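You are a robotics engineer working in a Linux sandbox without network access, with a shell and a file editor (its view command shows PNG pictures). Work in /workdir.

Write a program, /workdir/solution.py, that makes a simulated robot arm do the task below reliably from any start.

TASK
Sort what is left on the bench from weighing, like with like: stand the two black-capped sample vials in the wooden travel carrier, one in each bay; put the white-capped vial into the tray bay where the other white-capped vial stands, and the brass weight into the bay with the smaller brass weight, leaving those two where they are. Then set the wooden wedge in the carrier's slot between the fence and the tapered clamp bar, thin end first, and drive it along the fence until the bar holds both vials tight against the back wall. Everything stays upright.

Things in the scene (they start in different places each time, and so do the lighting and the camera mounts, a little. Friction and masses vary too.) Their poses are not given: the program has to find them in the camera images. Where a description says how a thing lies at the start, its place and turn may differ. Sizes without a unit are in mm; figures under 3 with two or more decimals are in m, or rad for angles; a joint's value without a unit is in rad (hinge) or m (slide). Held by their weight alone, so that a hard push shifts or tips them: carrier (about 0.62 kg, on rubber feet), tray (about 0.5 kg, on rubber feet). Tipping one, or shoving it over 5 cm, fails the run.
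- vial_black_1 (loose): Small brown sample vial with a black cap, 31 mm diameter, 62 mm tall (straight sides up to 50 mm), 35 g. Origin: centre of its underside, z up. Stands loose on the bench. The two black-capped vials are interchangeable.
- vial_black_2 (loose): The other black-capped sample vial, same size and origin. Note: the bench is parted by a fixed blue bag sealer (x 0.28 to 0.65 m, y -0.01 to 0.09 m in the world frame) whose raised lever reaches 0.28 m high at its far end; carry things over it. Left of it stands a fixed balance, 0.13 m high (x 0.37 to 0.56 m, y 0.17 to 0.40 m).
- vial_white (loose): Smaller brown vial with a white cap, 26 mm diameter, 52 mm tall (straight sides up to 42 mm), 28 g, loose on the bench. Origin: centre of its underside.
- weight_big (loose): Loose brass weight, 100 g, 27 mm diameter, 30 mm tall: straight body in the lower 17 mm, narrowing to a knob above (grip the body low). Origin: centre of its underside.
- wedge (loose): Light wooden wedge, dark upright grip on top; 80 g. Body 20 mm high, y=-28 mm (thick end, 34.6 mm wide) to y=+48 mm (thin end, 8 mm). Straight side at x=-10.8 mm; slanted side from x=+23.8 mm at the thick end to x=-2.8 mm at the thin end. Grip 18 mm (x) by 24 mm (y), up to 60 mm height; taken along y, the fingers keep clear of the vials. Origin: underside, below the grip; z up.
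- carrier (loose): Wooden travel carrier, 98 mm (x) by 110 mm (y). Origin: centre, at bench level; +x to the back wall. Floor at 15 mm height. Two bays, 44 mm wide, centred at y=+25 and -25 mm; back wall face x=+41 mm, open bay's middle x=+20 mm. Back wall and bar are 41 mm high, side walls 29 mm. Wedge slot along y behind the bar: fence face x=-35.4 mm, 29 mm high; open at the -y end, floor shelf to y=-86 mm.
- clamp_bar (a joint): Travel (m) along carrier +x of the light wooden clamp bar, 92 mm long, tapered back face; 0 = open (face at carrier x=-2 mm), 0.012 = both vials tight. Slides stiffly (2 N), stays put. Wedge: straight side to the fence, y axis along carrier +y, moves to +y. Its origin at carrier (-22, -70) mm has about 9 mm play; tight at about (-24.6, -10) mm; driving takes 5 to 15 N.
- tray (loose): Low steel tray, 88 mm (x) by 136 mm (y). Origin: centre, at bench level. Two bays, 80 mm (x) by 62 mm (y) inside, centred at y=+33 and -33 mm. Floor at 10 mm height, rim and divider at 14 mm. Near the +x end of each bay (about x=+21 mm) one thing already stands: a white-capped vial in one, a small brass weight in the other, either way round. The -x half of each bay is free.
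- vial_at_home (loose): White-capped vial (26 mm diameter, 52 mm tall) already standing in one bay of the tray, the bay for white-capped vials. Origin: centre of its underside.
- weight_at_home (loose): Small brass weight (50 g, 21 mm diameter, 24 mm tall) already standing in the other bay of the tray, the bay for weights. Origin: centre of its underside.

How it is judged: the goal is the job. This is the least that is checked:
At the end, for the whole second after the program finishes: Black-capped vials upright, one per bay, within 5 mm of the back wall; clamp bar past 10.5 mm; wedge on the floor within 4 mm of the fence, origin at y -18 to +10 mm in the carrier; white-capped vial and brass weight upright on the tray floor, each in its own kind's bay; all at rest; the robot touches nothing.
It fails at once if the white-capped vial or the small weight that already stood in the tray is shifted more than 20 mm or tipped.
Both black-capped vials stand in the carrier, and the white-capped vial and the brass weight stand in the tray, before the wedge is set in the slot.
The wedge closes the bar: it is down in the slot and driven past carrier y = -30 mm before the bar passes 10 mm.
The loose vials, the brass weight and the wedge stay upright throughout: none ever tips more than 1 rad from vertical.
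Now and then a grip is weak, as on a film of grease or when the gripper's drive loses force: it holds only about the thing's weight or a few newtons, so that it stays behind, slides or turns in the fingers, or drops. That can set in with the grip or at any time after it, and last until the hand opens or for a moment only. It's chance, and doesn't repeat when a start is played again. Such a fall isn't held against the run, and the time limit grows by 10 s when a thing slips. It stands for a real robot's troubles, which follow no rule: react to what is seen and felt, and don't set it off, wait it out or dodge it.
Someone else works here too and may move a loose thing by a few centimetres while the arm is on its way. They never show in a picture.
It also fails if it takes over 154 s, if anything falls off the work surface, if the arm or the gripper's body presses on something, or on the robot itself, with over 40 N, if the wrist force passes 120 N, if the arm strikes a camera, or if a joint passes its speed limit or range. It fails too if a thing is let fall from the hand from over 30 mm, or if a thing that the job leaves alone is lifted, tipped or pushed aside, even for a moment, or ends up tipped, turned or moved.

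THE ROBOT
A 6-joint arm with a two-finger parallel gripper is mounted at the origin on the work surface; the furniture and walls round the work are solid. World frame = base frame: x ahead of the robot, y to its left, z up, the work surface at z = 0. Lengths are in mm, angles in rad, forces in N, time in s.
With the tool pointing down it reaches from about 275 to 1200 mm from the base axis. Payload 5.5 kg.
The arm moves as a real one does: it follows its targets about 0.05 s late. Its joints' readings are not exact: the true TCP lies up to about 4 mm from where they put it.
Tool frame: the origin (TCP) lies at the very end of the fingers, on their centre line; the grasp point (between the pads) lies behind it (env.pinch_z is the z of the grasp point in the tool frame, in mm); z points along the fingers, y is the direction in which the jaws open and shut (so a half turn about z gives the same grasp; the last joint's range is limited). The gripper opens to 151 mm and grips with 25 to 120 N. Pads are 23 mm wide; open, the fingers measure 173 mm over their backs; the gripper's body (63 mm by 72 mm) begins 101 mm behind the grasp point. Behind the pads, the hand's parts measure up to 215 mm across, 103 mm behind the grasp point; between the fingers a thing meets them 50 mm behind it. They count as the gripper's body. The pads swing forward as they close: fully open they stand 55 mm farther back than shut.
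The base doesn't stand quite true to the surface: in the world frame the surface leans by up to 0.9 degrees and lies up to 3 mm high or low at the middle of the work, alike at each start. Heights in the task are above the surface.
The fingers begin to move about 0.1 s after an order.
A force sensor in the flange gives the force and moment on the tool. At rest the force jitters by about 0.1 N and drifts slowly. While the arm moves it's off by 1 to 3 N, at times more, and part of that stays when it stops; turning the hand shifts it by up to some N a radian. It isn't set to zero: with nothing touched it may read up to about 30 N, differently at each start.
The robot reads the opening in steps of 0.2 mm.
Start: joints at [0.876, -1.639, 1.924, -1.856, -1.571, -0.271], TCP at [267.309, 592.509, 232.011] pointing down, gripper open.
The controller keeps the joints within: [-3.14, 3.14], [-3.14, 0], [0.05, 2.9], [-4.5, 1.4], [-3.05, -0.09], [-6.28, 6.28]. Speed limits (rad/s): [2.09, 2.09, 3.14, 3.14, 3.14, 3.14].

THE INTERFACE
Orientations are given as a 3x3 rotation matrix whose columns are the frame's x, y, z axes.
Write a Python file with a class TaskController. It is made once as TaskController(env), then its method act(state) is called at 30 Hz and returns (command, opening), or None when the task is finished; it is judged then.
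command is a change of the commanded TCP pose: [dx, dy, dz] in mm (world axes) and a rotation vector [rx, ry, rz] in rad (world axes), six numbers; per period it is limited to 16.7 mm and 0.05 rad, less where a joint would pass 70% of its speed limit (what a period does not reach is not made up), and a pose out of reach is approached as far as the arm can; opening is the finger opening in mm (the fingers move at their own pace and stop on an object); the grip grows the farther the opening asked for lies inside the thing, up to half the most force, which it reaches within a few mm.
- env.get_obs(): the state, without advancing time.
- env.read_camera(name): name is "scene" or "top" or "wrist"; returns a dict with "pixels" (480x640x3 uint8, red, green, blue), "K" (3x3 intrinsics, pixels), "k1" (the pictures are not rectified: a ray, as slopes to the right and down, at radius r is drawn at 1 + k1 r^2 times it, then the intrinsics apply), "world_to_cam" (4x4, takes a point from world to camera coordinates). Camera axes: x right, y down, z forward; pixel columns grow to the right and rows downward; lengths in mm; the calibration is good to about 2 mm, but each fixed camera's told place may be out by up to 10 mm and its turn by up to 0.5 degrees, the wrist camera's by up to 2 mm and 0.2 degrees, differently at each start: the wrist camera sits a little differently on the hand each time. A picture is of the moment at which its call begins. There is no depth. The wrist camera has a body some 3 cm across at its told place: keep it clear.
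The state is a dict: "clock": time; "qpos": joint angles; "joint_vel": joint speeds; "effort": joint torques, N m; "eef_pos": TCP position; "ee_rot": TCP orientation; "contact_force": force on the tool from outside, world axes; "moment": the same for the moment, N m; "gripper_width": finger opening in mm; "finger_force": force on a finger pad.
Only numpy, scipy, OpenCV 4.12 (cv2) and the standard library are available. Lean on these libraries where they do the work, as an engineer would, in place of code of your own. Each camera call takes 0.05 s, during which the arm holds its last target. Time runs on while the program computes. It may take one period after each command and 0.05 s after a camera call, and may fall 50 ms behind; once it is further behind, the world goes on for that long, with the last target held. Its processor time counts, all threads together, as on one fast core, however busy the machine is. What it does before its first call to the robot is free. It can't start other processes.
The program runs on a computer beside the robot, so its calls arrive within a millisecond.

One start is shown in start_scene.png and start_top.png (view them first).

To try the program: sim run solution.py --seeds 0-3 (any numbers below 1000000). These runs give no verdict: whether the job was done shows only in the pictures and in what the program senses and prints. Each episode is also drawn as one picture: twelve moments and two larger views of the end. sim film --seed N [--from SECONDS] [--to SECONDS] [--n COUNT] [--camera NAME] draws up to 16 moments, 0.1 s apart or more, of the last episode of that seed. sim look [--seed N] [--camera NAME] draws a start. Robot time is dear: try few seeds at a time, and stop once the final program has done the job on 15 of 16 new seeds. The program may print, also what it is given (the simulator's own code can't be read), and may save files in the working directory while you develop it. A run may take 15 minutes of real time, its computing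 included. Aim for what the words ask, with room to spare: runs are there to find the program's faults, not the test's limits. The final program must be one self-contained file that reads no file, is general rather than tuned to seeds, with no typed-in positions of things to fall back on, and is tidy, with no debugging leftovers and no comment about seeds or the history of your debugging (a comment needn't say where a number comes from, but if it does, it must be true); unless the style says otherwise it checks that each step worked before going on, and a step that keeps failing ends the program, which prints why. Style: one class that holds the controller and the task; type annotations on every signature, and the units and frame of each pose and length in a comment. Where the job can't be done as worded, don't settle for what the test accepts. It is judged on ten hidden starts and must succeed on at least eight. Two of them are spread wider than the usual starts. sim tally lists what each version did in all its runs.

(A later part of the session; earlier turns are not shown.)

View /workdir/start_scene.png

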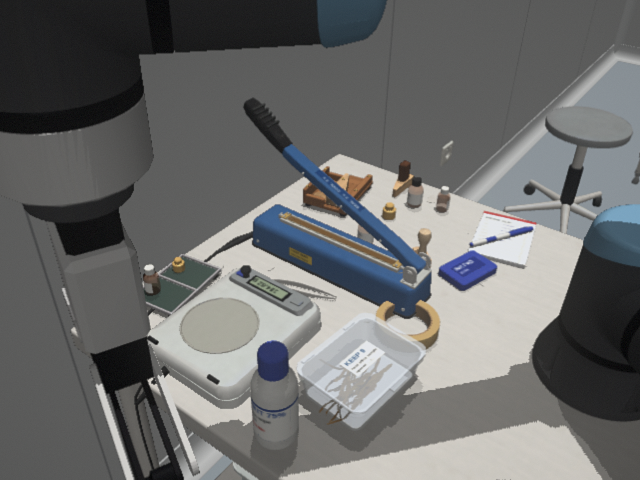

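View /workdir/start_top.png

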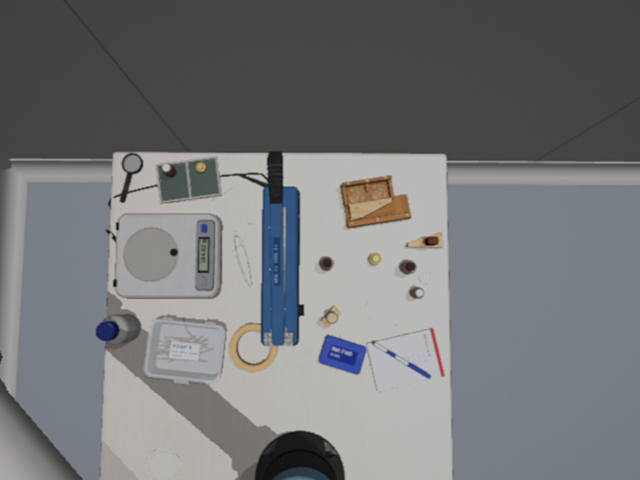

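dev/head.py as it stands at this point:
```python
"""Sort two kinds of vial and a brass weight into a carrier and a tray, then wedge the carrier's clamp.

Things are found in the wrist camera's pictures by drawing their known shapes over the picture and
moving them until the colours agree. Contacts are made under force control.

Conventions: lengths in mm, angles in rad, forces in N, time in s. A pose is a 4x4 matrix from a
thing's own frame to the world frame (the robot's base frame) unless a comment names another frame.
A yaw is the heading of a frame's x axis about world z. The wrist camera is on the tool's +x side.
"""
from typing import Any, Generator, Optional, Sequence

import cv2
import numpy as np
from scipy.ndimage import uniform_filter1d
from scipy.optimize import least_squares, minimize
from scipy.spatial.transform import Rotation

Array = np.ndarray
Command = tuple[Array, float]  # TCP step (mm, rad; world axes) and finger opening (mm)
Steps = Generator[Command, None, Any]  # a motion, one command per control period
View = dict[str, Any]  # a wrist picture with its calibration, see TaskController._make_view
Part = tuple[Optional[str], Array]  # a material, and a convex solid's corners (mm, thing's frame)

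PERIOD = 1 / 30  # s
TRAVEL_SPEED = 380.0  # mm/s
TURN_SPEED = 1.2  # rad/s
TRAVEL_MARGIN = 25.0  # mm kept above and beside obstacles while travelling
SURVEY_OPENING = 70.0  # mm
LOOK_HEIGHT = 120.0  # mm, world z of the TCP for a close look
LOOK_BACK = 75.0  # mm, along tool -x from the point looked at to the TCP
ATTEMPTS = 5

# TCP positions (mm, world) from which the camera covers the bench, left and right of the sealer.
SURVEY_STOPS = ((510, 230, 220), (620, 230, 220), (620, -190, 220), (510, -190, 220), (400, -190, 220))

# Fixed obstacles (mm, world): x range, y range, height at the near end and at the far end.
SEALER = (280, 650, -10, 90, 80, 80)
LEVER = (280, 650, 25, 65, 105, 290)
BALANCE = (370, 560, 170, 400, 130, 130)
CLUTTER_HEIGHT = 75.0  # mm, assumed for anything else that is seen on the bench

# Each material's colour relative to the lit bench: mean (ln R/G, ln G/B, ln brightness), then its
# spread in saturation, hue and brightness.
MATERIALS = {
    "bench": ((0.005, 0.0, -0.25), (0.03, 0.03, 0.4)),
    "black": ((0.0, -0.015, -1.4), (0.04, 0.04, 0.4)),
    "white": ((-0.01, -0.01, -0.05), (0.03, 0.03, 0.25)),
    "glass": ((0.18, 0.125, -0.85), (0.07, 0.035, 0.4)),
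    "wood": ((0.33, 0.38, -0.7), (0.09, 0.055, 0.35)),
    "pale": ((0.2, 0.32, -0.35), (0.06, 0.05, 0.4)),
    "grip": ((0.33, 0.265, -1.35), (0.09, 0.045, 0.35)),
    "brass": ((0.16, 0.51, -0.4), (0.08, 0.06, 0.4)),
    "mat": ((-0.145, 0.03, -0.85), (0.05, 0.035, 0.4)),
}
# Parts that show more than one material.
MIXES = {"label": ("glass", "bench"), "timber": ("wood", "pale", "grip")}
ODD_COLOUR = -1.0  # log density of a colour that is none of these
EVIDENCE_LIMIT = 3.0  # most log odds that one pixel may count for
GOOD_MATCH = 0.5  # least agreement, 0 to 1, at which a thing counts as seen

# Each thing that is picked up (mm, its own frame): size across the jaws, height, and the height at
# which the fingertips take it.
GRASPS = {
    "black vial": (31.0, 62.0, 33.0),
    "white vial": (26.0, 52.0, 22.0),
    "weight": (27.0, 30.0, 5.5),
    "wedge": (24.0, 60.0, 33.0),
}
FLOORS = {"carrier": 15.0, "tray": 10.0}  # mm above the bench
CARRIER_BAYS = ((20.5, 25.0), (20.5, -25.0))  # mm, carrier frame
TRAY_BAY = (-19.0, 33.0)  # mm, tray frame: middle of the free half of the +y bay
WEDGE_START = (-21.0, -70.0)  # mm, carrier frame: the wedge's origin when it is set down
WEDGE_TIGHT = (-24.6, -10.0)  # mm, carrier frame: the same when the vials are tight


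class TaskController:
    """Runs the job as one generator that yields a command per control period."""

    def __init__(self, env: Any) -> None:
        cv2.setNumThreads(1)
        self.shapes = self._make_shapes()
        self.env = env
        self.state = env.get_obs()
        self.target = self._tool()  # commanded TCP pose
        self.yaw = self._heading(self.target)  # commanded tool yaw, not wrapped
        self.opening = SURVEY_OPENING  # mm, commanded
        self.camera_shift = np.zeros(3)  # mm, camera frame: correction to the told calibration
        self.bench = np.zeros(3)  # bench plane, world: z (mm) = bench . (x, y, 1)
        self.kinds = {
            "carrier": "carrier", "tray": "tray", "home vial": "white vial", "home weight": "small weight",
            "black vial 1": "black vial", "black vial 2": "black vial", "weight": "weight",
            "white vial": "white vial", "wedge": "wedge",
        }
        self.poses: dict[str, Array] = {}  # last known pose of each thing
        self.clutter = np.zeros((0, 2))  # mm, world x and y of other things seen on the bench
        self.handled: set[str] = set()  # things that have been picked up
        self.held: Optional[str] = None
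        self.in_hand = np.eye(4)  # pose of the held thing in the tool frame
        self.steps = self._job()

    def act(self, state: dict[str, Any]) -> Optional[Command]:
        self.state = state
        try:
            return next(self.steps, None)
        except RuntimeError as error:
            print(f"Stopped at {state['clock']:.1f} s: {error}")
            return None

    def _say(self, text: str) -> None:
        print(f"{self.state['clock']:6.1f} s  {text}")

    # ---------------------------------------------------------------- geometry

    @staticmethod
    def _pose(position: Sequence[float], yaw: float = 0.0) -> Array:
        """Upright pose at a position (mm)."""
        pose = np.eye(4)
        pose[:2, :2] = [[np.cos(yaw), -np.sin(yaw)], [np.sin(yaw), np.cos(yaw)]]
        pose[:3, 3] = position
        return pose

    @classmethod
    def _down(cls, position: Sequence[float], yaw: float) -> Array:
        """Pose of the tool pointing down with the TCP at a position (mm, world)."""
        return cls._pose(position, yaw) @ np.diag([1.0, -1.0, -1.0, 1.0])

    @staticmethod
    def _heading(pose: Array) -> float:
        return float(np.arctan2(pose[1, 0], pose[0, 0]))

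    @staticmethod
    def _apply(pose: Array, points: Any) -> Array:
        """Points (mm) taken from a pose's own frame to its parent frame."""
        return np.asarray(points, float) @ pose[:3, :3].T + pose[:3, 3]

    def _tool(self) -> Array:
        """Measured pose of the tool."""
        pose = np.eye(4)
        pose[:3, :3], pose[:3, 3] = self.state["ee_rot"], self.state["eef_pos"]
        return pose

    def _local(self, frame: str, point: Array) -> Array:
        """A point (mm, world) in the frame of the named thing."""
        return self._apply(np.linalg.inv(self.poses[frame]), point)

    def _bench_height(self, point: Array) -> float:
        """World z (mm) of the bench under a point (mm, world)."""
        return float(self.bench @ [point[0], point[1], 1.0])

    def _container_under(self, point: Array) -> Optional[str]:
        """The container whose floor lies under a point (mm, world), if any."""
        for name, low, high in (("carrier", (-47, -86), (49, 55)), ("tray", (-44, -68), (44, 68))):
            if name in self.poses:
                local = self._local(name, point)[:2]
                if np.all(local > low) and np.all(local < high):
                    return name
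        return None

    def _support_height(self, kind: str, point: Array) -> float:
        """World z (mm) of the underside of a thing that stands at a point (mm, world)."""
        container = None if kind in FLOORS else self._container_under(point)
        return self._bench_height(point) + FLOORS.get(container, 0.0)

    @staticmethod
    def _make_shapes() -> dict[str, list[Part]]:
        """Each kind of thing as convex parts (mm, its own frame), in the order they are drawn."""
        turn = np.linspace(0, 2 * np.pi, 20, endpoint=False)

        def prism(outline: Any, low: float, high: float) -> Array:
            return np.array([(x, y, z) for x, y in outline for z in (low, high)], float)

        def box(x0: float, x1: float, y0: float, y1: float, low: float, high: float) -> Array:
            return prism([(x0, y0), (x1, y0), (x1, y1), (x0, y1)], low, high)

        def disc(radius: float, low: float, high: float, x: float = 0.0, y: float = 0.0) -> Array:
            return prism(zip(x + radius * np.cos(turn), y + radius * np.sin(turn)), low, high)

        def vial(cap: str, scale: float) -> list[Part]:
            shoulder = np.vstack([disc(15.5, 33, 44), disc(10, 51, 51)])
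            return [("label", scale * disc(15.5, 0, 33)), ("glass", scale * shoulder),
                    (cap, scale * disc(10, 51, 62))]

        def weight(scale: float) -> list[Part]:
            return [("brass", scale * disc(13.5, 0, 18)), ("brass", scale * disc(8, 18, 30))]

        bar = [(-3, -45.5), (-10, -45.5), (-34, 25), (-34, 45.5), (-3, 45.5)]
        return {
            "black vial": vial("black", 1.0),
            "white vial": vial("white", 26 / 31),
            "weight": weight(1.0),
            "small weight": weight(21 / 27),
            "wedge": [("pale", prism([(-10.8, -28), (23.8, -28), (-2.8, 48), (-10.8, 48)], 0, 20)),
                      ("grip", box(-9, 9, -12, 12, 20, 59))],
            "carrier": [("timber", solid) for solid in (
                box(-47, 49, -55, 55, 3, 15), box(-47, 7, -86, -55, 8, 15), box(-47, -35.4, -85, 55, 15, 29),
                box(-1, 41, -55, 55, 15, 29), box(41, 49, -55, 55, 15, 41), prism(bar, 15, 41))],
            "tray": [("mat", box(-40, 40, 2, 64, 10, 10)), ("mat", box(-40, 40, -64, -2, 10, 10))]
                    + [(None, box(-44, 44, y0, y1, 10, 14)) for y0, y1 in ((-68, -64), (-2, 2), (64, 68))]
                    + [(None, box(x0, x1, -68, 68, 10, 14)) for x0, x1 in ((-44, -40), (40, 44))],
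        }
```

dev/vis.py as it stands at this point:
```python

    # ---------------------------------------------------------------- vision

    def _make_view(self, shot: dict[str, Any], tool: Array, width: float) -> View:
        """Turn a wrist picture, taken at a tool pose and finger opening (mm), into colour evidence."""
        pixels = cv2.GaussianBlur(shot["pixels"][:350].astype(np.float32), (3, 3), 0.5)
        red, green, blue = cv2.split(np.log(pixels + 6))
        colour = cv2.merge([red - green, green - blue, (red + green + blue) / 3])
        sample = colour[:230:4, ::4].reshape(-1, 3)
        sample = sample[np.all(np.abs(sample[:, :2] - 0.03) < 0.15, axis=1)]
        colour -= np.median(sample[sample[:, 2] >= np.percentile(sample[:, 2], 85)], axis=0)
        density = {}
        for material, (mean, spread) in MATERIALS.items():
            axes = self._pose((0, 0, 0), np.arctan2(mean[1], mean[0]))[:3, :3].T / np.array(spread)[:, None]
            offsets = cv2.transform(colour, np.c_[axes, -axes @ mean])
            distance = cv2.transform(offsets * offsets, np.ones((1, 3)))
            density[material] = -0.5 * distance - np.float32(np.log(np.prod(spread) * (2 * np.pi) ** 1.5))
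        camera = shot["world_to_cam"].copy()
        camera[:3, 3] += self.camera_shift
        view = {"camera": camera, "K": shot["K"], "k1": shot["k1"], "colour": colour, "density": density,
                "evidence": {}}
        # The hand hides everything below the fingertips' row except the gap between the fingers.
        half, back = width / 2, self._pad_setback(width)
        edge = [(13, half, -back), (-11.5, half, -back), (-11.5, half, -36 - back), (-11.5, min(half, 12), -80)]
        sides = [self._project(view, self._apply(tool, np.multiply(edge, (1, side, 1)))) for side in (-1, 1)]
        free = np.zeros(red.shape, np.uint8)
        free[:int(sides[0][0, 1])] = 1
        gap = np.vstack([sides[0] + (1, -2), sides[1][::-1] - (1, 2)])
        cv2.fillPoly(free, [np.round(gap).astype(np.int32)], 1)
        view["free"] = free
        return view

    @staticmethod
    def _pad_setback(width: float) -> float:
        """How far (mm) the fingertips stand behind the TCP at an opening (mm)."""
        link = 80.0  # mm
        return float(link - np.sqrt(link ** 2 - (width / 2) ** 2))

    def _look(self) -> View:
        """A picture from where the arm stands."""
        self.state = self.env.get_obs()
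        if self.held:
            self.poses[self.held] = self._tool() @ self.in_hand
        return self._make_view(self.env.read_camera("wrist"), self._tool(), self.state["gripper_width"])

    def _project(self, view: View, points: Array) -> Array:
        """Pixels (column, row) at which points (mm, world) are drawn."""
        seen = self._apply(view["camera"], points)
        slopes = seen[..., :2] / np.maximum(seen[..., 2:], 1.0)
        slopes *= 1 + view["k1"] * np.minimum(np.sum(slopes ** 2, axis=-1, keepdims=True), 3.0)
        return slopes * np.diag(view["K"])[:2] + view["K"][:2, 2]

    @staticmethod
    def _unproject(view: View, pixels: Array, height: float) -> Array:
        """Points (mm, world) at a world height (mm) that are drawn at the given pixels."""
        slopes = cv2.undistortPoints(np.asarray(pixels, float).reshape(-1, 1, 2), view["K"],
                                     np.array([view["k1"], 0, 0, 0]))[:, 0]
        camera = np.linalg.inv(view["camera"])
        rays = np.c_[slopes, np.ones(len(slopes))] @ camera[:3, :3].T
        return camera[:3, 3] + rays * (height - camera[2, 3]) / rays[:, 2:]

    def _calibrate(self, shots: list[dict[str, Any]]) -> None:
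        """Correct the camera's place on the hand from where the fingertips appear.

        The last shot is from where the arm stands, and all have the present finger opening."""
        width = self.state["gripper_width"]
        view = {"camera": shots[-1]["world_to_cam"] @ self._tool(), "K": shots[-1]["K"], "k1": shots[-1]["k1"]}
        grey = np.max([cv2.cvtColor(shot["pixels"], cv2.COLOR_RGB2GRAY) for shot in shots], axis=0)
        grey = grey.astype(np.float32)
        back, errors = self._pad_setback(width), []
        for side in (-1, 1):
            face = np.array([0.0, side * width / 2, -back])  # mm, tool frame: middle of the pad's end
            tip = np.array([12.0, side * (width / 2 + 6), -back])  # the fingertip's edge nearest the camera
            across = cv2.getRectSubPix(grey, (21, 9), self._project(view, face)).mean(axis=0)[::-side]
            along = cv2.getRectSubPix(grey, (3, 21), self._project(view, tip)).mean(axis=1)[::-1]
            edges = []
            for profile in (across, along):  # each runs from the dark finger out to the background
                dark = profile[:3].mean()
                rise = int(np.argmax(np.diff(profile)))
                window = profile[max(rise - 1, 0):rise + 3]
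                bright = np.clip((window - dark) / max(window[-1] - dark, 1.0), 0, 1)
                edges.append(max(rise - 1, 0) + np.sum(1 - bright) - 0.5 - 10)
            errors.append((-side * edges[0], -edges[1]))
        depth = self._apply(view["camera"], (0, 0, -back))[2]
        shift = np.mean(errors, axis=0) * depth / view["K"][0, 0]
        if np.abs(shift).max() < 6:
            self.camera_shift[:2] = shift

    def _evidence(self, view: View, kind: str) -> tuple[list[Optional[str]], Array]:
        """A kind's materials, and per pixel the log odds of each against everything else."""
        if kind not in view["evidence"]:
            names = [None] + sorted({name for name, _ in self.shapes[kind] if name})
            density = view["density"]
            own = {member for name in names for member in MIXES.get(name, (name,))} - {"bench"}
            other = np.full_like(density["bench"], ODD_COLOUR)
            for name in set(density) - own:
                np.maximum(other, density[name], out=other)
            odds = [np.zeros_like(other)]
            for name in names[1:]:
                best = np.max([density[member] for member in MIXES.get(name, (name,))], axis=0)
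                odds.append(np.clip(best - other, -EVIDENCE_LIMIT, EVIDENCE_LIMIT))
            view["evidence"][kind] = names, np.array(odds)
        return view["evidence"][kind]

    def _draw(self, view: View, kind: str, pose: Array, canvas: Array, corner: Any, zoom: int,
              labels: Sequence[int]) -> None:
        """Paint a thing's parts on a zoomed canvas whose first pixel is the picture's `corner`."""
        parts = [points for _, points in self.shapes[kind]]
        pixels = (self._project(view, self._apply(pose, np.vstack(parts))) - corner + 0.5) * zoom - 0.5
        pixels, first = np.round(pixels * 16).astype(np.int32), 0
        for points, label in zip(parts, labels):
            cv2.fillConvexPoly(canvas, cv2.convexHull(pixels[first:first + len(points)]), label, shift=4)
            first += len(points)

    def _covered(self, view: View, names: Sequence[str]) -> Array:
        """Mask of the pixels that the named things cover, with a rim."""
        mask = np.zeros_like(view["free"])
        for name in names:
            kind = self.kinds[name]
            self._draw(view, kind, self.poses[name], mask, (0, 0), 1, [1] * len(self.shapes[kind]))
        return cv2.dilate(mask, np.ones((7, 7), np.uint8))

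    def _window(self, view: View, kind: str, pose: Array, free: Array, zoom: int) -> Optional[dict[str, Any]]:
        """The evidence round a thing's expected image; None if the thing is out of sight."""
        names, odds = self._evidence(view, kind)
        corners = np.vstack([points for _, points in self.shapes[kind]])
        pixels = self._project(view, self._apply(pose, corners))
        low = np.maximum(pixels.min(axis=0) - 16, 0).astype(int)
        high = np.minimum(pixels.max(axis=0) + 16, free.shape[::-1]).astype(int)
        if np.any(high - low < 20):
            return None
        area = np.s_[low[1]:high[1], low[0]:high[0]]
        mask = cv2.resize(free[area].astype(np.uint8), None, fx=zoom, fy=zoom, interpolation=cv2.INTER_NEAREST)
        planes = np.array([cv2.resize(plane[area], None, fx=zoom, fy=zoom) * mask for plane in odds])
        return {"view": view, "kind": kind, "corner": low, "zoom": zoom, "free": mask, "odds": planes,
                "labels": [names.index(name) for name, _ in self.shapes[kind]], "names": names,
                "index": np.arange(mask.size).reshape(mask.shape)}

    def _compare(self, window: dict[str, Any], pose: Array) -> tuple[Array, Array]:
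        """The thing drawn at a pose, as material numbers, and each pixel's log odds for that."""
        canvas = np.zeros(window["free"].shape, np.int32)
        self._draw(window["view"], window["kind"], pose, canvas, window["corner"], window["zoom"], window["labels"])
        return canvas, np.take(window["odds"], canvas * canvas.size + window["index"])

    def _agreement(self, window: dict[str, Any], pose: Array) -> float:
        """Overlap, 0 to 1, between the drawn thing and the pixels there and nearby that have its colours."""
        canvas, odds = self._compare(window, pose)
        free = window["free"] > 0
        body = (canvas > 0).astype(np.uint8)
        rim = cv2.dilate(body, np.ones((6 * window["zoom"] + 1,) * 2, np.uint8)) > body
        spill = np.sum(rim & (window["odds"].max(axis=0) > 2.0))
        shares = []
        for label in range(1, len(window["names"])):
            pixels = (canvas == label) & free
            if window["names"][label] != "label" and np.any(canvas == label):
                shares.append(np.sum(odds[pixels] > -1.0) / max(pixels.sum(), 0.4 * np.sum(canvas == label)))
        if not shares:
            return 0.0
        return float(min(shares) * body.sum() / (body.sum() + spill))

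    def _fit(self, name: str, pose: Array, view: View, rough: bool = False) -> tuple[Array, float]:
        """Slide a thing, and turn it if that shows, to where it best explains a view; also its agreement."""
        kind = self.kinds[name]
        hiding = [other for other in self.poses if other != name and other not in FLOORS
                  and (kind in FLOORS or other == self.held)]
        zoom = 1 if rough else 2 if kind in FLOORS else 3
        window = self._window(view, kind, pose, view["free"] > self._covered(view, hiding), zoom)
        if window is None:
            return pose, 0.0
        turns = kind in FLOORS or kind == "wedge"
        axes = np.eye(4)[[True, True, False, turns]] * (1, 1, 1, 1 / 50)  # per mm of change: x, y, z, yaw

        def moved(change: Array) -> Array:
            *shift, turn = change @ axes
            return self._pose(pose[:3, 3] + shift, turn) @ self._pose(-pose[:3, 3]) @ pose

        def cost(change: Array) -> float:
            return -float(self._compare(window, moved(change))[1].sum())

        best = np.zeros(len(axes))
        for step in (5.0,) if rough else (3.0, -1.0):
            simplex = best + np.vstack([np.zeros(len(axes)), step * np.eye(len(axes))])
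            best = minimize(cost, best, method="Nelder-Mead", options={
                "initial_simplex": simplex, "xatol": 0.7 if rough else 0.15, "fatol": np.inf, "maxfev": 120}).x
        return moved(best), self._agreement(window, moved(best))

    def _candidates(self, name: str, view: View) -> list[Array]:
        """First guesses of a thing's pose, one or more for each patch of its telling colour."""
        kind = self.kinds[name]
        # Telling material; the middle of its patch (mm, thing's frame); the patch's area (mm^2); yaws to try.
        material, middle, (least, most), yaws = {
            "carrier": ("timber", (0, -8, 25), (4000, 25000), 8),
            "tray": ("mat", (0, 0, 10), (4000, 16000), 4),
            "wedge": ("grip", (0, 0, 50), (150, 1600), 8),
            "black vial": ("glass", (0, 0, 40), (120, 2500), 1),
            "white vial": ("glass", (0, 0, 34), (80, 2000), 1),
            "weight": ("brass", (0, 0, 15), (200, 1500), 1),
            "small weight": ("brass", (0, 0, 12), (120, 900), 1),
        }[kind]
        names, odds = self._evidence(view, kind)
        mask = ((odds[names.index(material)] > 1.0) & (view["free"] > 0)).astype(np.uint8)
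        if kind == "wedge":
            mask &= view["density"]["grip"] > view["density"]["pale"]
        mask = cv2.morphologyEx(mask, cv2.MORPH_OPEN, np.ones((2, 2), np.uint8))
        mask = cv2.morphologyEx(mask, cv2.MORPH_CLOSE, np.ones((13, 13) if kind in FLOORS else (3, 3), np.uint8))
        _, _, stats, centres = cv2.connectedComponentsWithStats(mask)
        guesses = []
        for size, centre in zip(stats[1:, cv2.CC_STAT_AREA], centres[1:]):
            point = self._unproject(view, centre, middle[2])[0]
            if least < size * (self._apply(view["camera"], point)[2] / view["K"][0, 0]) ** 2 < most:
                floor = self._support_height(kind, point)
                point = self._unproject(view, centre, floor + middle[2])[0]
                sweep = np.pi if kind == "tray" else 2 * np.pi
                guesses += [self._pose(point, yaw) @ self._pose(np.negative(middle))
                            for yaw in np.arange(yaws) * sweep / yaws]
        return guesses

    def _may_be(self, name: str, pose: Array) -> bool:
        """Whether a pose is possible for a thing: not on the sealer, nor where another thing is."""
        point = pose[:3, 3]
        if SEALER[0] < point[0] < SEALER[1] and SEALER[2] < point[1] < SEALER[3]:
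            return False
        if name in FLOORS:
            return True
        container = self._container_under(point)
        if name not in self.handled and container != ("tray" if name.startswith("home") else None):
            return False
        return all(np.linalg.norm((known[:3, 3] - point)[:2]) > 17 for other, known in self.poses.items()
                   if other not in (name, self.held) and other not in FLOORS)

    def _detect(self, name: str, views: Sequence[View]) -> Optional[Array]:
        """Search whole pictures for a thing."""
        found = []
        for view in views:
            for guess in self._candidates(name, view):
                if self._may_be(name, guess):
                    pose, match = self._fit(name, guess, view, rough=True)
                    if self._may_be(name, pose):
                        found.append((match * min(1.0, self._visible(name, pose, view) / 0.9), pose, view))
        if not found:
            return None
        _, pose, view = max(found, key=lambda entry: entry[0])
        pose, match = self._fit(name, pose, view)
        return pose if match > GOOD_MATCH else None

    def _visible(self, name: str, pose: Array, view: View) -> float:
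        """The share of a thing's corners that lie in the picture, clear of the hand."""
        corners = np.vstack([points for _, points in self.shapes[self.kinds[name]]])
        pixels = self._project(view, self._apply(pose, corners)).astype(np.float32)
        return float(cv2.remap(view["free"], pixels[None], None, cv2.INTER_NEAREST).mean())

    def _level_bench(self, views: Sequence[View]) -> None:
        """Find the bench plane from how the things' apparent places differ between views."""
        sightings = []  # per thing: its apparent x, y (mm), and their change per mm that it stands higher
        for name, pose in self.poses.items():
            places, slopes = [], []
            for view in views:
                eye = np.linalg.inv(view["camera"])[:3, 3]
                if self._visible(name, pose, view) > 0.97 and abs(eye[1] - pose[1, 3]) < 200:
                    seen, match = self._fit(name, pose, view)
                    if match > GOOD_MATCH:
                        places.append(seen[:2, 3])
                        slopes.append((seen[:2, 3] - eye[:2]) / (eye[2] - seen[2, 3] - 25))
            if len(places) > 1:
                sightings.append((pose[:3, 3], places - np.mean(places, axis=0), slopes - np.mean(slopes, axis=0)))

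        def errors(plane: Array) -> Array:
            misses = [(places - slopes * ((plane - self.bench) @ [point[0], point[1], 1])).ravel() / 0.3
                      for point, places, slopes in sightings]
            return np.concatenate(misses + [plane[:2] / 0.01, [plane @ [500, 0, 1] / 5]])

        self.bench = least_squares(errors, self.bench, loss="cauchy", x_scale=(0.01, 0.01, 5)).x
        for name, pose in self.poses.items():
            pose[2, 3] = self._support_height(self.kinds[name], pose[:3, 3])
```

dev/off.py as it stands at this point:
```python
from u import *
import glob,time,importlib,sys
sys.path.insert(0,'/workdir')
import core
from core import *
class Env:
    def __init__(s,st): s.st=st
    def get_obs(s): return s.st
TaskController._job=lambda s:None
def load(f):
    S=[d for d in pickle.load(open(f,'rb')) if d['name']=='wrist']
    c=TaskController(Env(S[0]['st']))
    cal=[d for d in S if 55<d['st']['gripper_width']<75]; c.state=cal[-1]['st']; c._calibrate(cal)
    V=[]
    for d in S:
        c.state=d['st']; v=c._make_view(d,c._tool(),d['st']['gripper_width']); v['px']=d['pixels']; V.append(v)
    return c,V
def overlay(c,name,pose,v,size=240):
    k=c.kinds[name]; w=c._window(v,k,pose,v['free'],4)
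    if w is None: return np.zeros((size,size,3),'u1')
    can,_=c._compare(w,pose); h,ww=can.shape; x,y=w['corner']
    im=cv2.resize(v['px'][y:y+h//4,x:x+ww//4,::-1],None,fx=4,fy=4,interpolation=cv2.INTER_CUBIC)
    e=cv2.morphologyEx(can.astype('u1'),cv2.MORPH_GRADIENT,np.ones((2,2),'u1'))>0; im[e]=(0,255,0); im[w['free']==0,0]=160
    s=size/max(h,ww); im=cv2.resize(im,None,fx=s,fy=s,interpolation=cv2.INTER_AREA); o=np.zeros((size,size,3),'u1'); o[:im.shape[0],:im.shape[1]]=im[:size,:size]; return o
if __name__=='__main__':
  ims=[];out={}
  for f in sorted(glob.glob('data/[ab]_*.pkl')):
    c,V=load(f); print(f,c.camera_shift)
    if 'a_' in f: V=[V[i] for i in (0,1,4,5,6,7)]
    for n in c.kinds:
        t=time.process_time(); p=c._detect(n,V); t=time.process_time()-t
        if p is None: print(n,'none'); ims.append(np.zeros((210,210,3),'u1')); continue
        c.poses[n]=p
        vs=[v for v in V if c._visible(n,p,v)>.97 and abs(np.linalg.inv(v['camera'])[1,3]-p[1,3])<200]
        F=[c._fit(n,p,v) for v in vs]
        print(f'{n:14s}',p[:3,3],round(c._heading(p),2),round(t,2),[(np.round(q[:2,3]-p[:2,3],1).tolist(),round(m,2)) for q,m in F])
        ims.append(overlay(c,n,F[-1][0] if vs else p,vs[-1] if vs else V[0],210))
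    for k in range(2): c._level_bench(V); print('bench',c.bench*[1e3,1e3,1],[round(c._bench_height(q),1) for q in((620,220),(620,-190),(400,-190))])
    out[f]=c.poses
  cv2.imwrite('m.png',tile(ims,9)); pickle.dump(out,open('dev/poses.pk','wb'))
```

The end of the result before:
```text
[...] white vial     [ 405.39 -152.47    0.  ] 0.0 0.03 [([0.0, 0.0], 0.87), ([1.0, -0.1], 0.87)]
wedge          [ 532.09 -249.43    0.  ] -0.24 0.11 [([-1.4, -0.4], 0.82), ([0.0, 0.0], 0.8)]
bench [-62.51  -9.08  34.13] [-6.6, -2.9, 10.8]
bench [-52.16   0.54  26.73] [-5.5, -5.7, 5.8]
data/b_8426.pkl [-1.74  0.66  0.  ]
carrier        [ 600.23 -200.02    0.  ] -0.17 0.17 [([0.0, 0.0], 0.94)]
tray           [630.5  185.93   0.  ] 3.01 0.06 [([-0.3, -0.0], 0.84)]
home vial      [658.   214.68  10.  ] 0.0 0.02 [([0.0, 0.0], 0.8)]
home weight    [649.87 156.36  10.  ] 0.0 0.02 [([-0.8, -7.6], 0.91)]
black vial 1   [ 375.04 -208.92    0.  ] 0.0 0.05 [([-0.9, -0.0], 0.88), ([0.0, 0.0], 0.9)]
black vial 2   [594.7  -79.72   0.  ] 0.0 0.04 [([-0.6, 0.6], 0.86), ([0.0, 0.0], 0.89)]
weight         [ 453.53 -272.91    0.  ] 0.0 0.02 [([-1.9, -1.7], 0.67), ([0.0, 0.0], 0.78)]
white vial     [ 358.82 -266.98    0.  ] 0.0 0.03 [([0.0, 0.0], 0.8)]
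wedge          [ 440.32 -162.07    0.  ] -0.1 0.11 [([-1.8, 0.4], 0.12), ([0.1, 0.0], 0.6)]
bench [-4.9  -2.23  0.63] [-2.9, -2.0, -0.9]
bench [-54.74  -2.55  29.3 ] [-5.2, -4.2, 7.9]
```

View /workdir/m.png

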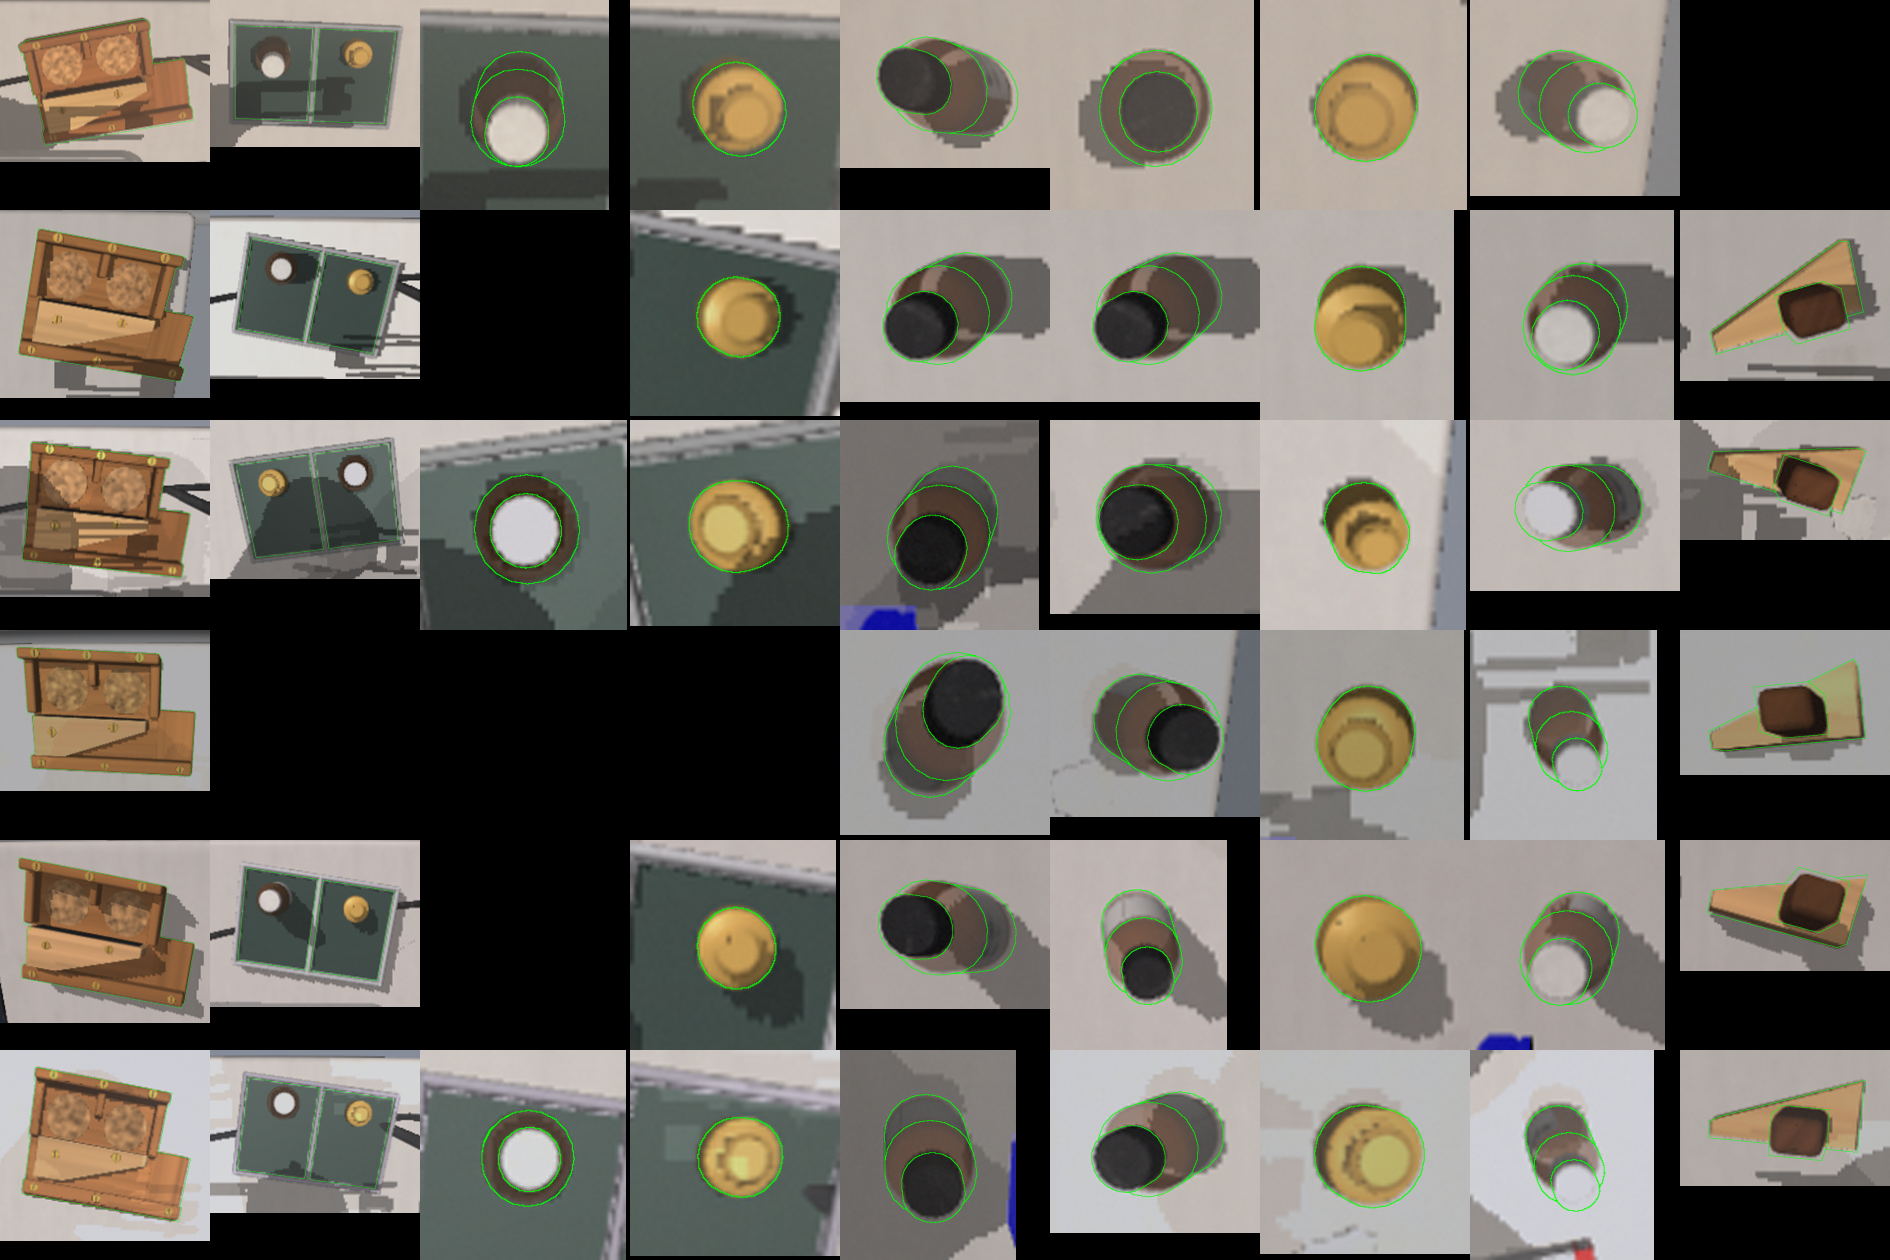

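```bash
cd /workdir; cat > dev/cls.py <<'E'
from off import *
pal={'bench':(200,200,200),'black':(0,0,0),'white':(255,255,255),'glass':(200,0,200),'wood':(0,90,220),'pale':(150,200,255),'grip':(0,0,130),'brass':(0,255,255),'mat':(0,160,0)}
def cmap(v):
    D=np.array([v['density'][k] for k in pal]+[v['density']['bench']*0+ODD_COLOUR]); return np.array(list(pal.values())+[(255,120,0)],'u1')[D.argmax(0)]
if __name__=='__main__':
  ims=[]
  for f,i in (('a_621167',5),('a_621167',6),('b_26286',0),('b_5632',0),('b_8426',1)):
    c,V=load(f'data/{f}.pkl'); v=V[i]
    ims+=[cv2.resize(x[20:320,140:540],None,fx=1.2,fy=1.2,interpolation=0) for x in (v['px'][...,::-1],cmap(v))]
  cv2.imwrite('m.png',tile(ims,4))
  c,V=load('data/a_621167.pkl');v=V[6]
  for p in ((142,283),(235,372),(245,408),(222,410)): print(v['colour'][p],v['px'][p])
  c,V=load('data/b_26286.pkl');v=V[0]
  for p in ((160,290),(170,350)): print(v['colour'][p],v['px'][p])
E
python3 dev/cls.py
```

View /workdir/m.png

```text
[ 0.  0. -0.] [189 177 166]
[ 0.   -0.01 -0.47] [116 108 103]
[ 0.14  0.22 -0.51] [134 108  80]
[ 0.    0.   -0.02] [187 174 164]
[-0.15  0.06 -0.75] [79 92 87]
[-0.15  0.05 -0.72] [81 94 91]
```

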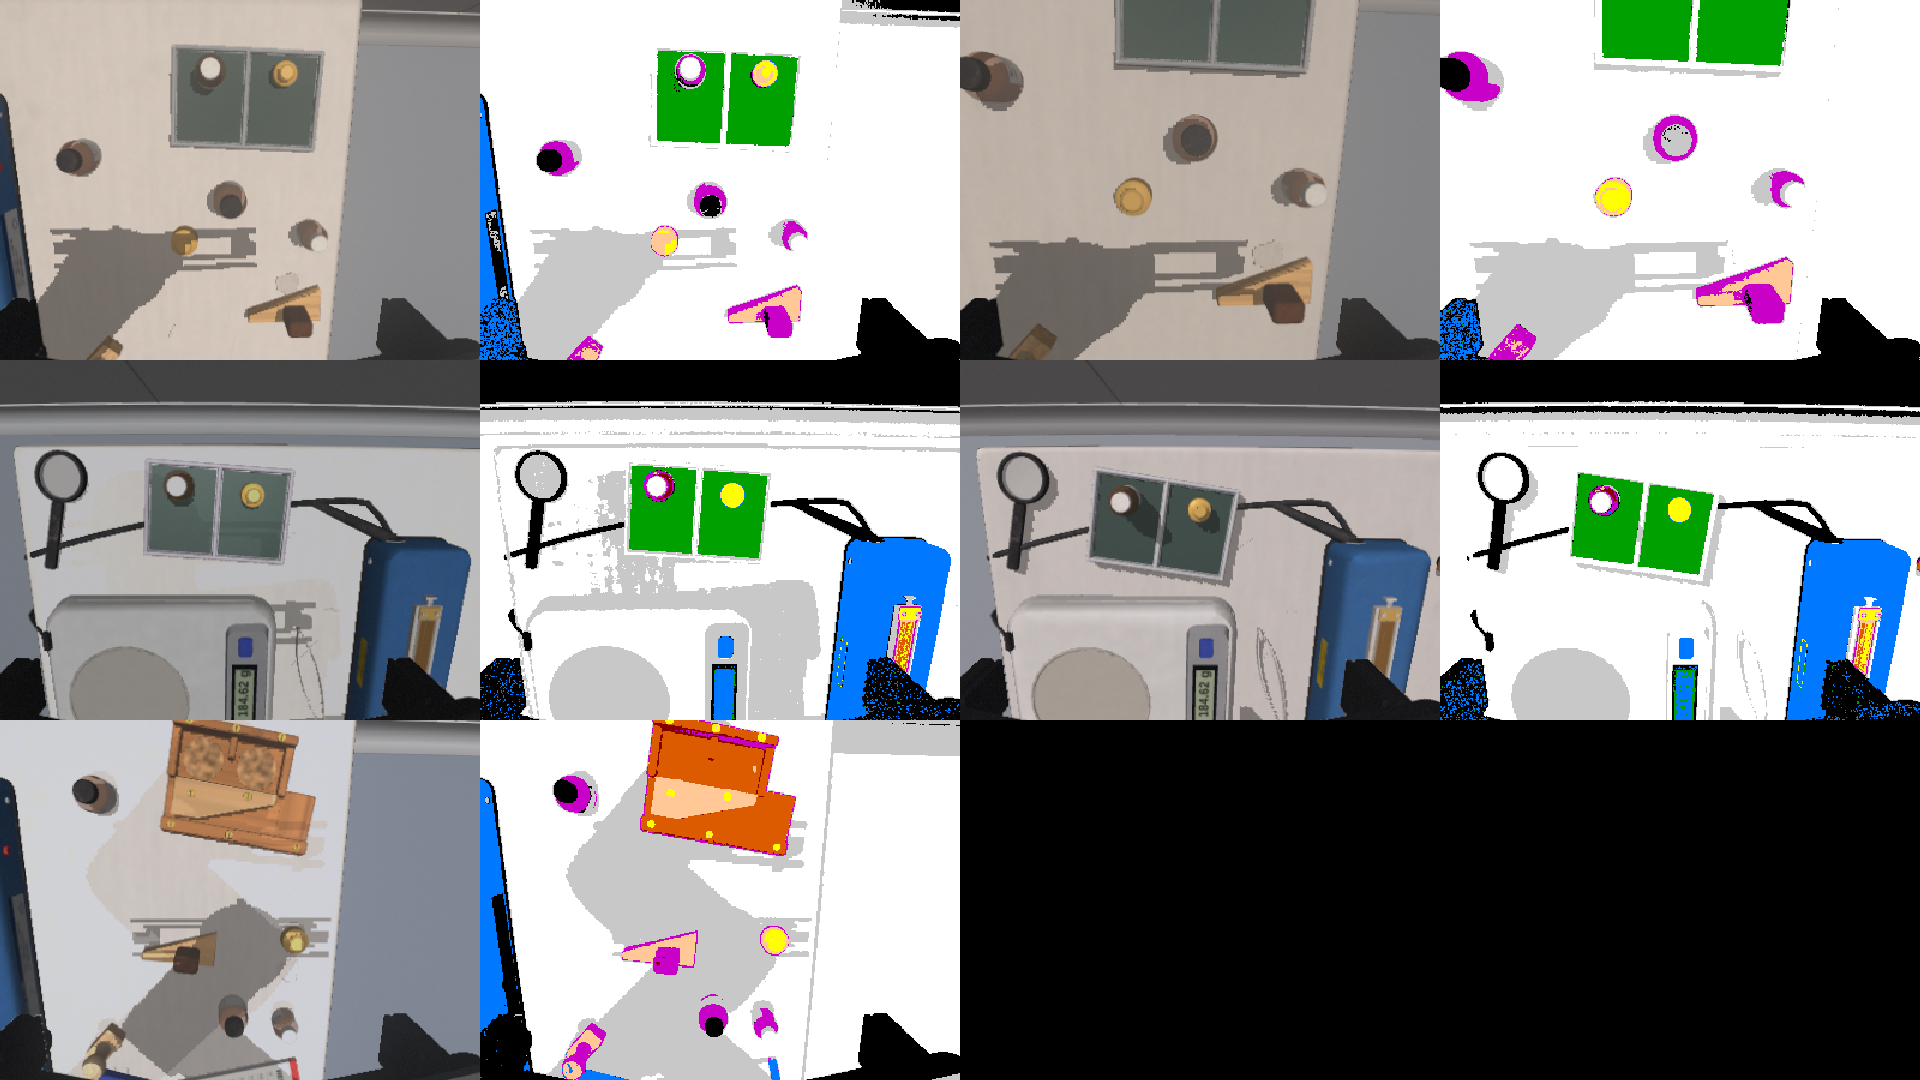

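```bash
cd /workdir; python3 - <<'E'
h=open('dev/head.py').read()
h=h.replace('''# Parts that show more than one material.
MIXES = {"label": ("glass", "bench"), "timber": ("wood", "pale", "grip")}''','''# The materials that a part may look like, the usual one first: glare washes colours out.
LOOKS = {
    "label": ("glass", "bench"), "glass": ("glass", "grip"), "grip": ("grip", "glass"),
    "brass": ("brass", "pale"), "wood": ("wood", "pale", "grip"),
}''').replace('"timber"','"wood"')
h=h.replace('''"black vial 1": "black vial", "black vial 2": "black vial", "weight": "weight",
            "white vial": "white vial", "wedge": "wedge",''','''"wedge": "wedge", "black vial 1": "black vial", "black vial 2": "black vial", "weight": "weight",
            "white vial": "white vial",''')
h=h.replace('import least_squares, minimize','import minimize')
h=h.replace('''CLUTTER_HEIGHT =''','''CLUTTER_HEIGHT =''').replace('''
# Each material's colour''','''
# The hand as boxes (mm, tool frame): x range, reach beyond a pad's face in y, and the height of the
# box's underside above the TCP. Fingertips, knuckles, links, body, camera, wrist.
HAND = ((-12, 12, 13, 0), (-12, 12, 21, 22), (-20, 20, 37, 38), (-42, 42, 37, 112), (0, 108, 10, 190),
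        (-70, 70, 50, 250))

# Each material's colour''')
h=h.replace('''        self.clutter =''','''        self.touches: list[Array] = []  # mm, world: points of the bench found by touch
        self.clutter =''').replace('''        self.steps = self''','''        self.grip_width = 0.0  # mm, the opening when the held thing was taken
        self.force_zero = np.zeros(3)  # N, world: the sensor's reading with nothing touched
        self.steps = self''')
open('dev/head.py','w').write(h)
v=open('dev/vis.py').read()
v=v[:v.index('\n    def _level_bench')]
v=v.replace('MIXES','LOOKS').replace('"timber"','"wood"').replace('''("grip", (0, 0, 50), (150, 1600), 8)''','''("pale", (2, 2, 20), (600, 4500), 8)''')
v=v.replace('''        if kind == "wedge":
            mask &= view["density"]["grip"] > view["density"]["pale"]
''','''        if kind == "wedge":
            mask |= (odds[names.index("grip")] > 1.0) & view["free"]
''')
i=v.index('    def _detect'); j=v.index('    def _visible')
v=v[:i]+'''    def _purity(self, name: str, pose: Array, view: View) -> float:
        """The share of a thing's image in which its last part's own material is the likeliest."""
        material, corners = self.shapes[self.kinds[name]][-1]
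        mask = np.zeros_like(view["free"])
        cv2.fillConvexPoly(mask, cv2.convexHull(self._project(view, self._apply(pose, corners)).astype(np.int32)), 1)
        inside = mask > 0
        if material is None or not inside.any():
            return 0.0
        best = np.max([plane[inside] for plane in view["density"].values()], axis=0)
        return float(np.mean(view["density"][material][inside] > best - 0.5))

    def _detect(self, name: str, views: Sequence[View]) -> Optional[Array]:
        """Search whole pictures, oldest first, for a thing. The newest clear sight of it decides."""
        found = []
        for index, view in enumerate(views):
            for guess in self._candidates(name, view):
                if self._may_be(name, guess) and self._in_clear_sight(name, guess, view, 0.5):
                    pose, match = self._fit(name, guess, view, rough=True)
                    seen = self._visible(name, pose, view)
                    found.append((match * min(1.0, seen / 0.9) + 0.2 * self._purity(name, pose, view), index, pose))
        for _, index, pose in sorted(found, key=lambda entry: -entry[0])[:5]:
            later = [view for view in views[index:] if self._in_clear_sight(name, pose, view, 0.97)]
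            pose, match = self._fit(name, pose, later[-1] if later else views[index])
            if match > GOOD_MATCH and self._may_be(name, pose):
                return pose
        return None

    def _in_clear_sight(self, name: str, pose: Array, view: View, share: float) -> bool:
        """Whether a share of a thing shows in a picture that looks at it steeply and not past the sealer."""
        eye = np.linalg.inv(view["camera"])[:3, 3]
        middle = (SEALER[2] + SEALER[3]) / 2
        return bool((eye[1] - middle) * (pose[1, 3] - middle) > 0
                    and np.linalg.norm(eye[:2] - pose[:2, 3]) < 0.7 * eye[2]
                    and self._visible(name, pose, view) >= share)

'''+v[j:]
v+='''
    def _track(self, name: str, view: View) -> bool:
        """Bring a thing's pose up to date from a picture; False if it isn't seen there."""
        old = self.poses[name].copy()
        old[2, 3] = self._support_height(self.kinds[name], old[:3, 3])
        pose, match = self._fit(name, old, view)
        if match < SURE_MATCH or not self._may_be(name, pose):
            other = self._detect(name, [view])
            if other is not None and np.linalg.norm(other[:3, 3] - old[:3, 3]) < 80:
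                other, other_match = self._fit(name, other, view)
                if other_match > match or not self._may_be(name, pose):
                    pose, match = other, other_match
        if match < GOOD_MATCH or not self._may_be(name, pose):
            return False
        if name == "tray" and pose[:2, 0] @ old[:2, 0] < 0:
            pose = pose @ self._pose((0, 0, 0), np.pi)
        if name in FLOORS:  # what stands in it has moved with it
            for other in self.poses:
                if other not in (name, self.held) and self._container_under(self.poses[other][:3, 3]) == name:
                    self.poses[other] = pose @ np.linalg.inv(old) @ self.poses[other]
        self.poses[name] = pose
        return True

    def _map_clutter(self, views: Sequence[View]) -> None:
        """Note where coloured things stand that are no part of the job."""
        points = []
        for view in views:
            coloured = np.linalg.norm(view["colour"][..., :2], axis=2) > 0.18
            mask = coloured & (view["free"] > cv2.dilate(self._covered(view, list(self.poses)), np.ones((5, 5))))
            rows, columns = np.nonzero(cv2.erode(mask.astype(np.uint8), np.ones((3, 3)))[::3, ::3])
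            if len(rows):
                seen = self._unproject(view, 3 * np.c_[columns, rows], 20.0)[:, :2]
                eye = np.linalg.inv(view["camera"])[:2, 3]
                near = (np.linalg.norm(seen - eye, axis=1) < 220) & (np.abs(seen[:, 1] - 40) > 75)
                points.append(seen[near])
        self.clutter = np.unique(np.round(np.vstack([self.clutter] + points) / 5), axis=0) * 5
'''
open('dev/vis.py','w').write(v)
h=open('dev/head.py').read()
h=h.replace('''counts as seen
''','''counts as seen
SURE_MATCH = 0.7  # below this, a better place for it is looked for
''')
open('dev/head.py','w').write(h)
o=open('dev/off.py').read()
o=o.replace("    for k in range(2): c._level_bench(V); print('bench',c.bench*[1e3,1e3,1],[round(c._bench_height(q),1) for q in((620,220),(620,-190),(400,-190))])\n","    c._map_clutter(V); print('clutter',[tuple(q) for q in np.unique(np.round(c.clutter/30)*30,axis=0).astype(int).tolist()])\n")
open('dev/off.py','w').write(o)
E
cat dev/head.py dev/vis.py > dev/core.py; rm m.png; python3 dev/off.py
```

```text
data/a_621167.pkl [-3.17  2.77  0.  ]
carrier        [622.93 223.44   0.  ] 0.19 0.19 [([0.2, 0.1], 0.9), ([0.0, 0.0], 0.87)]
tray           [ 604.19 -220.06    0.  ] 3.11 0.16 [([-1.4, 0.7], 0.88), ([-0.1, 0.4], 0.87), ([0.1, -0.0], 0.86)]
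home vial      [ 625.38 -188.17   10.  ] 0.0 0.04 [([-1.4, 0.7], 0.65), ([0.1, 0.5], 0.68), ([-0.1, -0.1], 0.84)]
home weight    [ 624.98 -254.58   10.  ] 0.0 0.03 [([-0.9, 0.8], 0.96), ([0.7, 0.6], 0.97), ([0.0, 0.0], 0.98)]
wedge          [ 392.24 -273.14    0.  ] 0.01 0.34 [([-2.6, -0.2], 0.79), ([-0.9, -0.4], 0.84), ([0.0, 0.0], 0.84)]
black vial 1   [553.82 -66.69   0.  ] 0.0 0.11 [([-1.9, 0.9], 0.8), ([-0.6, 0.6], 0.89), ([0.0, 0.0], 0.9)]
black vial 2   [ 513.18 -205.98    0.  ] 0.0 0.08 [([-1.5, 0.9], 0.81), ([0.0, 0.7], 0.82), ([0.7, 0.7], 0.82)]
weight         [ 469.27 -160.12    0.  ] 0.0 0.04 [([-2.5, 0.2], 0.88), ([-1.1, -0.1], 0.92), ([-0.1, 0.2], 0.96)]
white vial     [ 477.89 -287.81    0.  ] 0.0 0.06 [([-2.4, 0.1], 0.76), ([-0.8, -0.0], 0.79), ([0.0, 0.0], 0.78)]
clutter [(330, -90), (360, -90), (360, -60), (480, 180), (480, 210), (510, 180), (510, 210)]
data/b_14589.pkl [-1.31  2.83  0.  ]
carrier        [ 619.98 -239.72    0.  ] -0.17 0.19 [([-1.3, 0.1], 0.96), ([0.0, -0.2], 0.94)]
tray           [627.63 198.62   0.  ] -0.18 0.06 [([0.0, 0.0], 0.86)]
home vial      [654.37 228.2   10.  ] 0.0 0.02 [([0.0, 0.0], 0.77)]
home weight    [642.46 159.4   10.  ] 0.0 0.02 [([0.0, 0.0], 1.0)]
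wedge          [ 451.6  -246.31    0.  ] 0.28 0.21 [([-0.6, -0.5], 0.86), ([0.0, 0.0], 0.84)]
black vial 1   [588.77 -95.05   0.  ] 0.0 0.06 [([-17.3, 8.8], 0.88), ([0.0, 0.0], 0.91)]
black vial 2   [ 352.56 -253.07    0.  ] 0.0 0.06 [([0.0, 0.0], 0.85)]
weight         [ 519.6 -180.1    0. ] 0.0 0.03 [([-0.2, 0.0], 0.98), ([0.9, -0.0], 0.98), ([0.0, 0.0], 0.98)]
white vial     [ 433.13 -154.81    0.  ] 0.0 0.04 [([-1.6, 0.1], 0.82), ([0.0, 0.0], 0.82)]
clutter [(300, -150), (480, 180), (480, 210), (510, 180), (510, 210), (570, -90), (570, -60)]
data/b_19048.pkl [-2.23  2.1   0.  ]
carrier        [627.14 203.78   0.  ] -0.11 0.1 [([0.0, -0.2], 0.95)]
tray           [ 617.02 -155.2     0.  ] 0.13 0.09 [([-0.6, 0.3], 0.87), ([0.1, -0.0], 0.87)]
home vial      [ 641.68 -187.17   10.  ] 0.0 0.03 [([0.4, 0.7], 0.8), ([-0.0, -0.0], 0.86)]
home weight    [ 634.17 -118.56   10.  ] 0.0 0.02 [([-0.0, 0.1], 0.99), ([0.0, 0.0], 0.99)]
wedge          [ 443.89 -234.39    0.  ] -0.31 0.17 [([-1.4, -0.3], 0.87), ([0.0, 0.0], 0.86)]
black vial 1   [ 409.39 -149.71    0.  ] 0.0 0.05 [([-1.4, 0.0], 0.93), ([0.0, 0.0], 0.91)]
black vial 2   [ 471.45 -129.91    0.  ] 0.0 0.04 [([-1.4, 0.2], 0.92), ([0.0, 0.0], 0.87)]
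weight         [ 363.25 -291.39    0.  ] 0.0 0.03 [([0.0, 0.0], 0.94)]
white vial     [471.73 -71.76   0.  ] 0.0 0.04 [([-1.4, -0.6], 0.55), ([0.0, 0.0], 0.83)]
clutter [(300, -150), (480, 180), (480, 210), (510, 180), (510, 210)]
data/b_26286.pkl [-1.24  2.    0.  ]
carrier        [ 639.26 -139.14    0.  ] 3.09 0.2 [([0.0, 0.0], 0.86)]
tray           [634.97 228.61   0.  ] -0.07 0.07 [([0.1, 0.0], 0.86)]
home vial      [660.45 261.91  10.  ] 0.0 0.02 [([-0.1, 0.0], 0.82)]
home weight    [651.79 195.89  10.  ] 0.0 0.02 [([-0.0, -0.1], 0.99)]
wedge          [ 517.75 -130.54    0.  ] 0.08 0.28 [([-2.2, 0.7], 0.78), ([0.0, 0.0], 0.75)]
black vial 1   [ 547.51 -239.58    0.  ] 0.0 0.05 [([-1.0, 0.8], 0.89), ([0.0, 0.0], 0.88)]
black vial 2   [ 446.38 -286.33    0.  ] 0.0 0.03 [([-1.4, 0.4], 0.85), ([-0.1, 0.1], 0.86)]
weight         [ 407.9  -159.32    0.  ] 0.0 0.03 [([-1.4, 0.1], 0.98), ([0.0, 0.0], 0.97)]
white vial     [ 376.29 -255.62    0.  ] 0.0 0.02 [([-0.0, 0.1], 0.82)]
clutter [(450, 210), (480, 180), (480, 210), (510, 180), (510, 210), (600, -60), (630, -60)]
data/b_5632.pkl [-1.66  2.85  0.  ]
carrier        [620.87 -93.12   0.  ] -0.2 0.21 [([-1.4, 0.2], 0.96), ([0.0, 0.0], 0.93)]
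tray           [624.13 243.49   0.  ] 2.99 0.06 [([0.0, 0.0], 0.87)]
home vial      [648.   275.09  10.  ] 0.0 0.02 [([0.0, 0.0], 0.84)]
home weight    [639.54 207.3   10.  ] 0.0 0.02 [([0.0, 0.0], 1.0)]
wedge          [ 531.81 -249.56    0.  ] -0.25 0.24 [([-1.3, -0.4], 0.86), ([0.0, 0.0], 0.83)]
black vial 1   [494.37 -73.71   0.  ] 0.0 0.05 [([-0.9, 0.3], 0.87), ([0.1, -0.1], 0.88)]
black vial 2   [ 373.75 -233.79    0.  ] 0.0 0.04 [([0.0, 0.0], 0.88)]
weight         [ 451.35 -234.62    0.  ] 0.0 0.03 [([-0.9, -0.3], 0.98), ([0.0, 0.0], 0.98)]
white vial     [ 406.49 -152.48    0.  ] 0.0 0.03 [([-1.1, 0.0], 0.87), ([0.0, 0.0], 0.87)]
clutter [(480, 180), (480, 210), (510, 180), (510, 210)]
data/b_8426.pkl [-1.74  0.66  0.  ]
carrier        [ 598.59 -226.82    0.  ] 2.96 0.2 [([0.0, 0.0], 0.84)]
tray           [630.5  185.93   0.  ] 3.01 0.06 [([-0.3, -0.0], 0.84)]
home vial      [658.   214.68  10.  ] 0.0 0.02 [([0.0, 0.0], 0.8)]
home weight    [649.03 148.89  10.  ] 0.0 0.02 [([0.0, 0.0], 0.99)]
wedge          [ 440.56 -162.11    0.  ] -0.1 0.18 [([-1.4, 0.3], 0.89), ([0.0, 0.0], 0.88)]
black vial 1   [ 375.04 -208.92    0.  ] 0.0 0.05 [([-0.9, -0.0], 0.88), ([0.0, 0.0], 0.9)]
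black vial 2   [594.75 -79.75   0.  ] 0.0 0.04 [([-0.6, 0.8], 0.86), ([0.0, 0.0], 0.89)]
weight         [ 454.12 -272.67    0.  ] 0.0 0.03 [([-1.2, -0.5], 0.93), ([0.0, 0.0], 0.93)]
white vial     [ 358.82 -266.98    0.  ] 0.0 0.04 [([0.0, 0.0], 0.8)]
clutter [(480, 180), (480, 210), (510, 180), (510, 210), (570, -150), (600, -150)]
```

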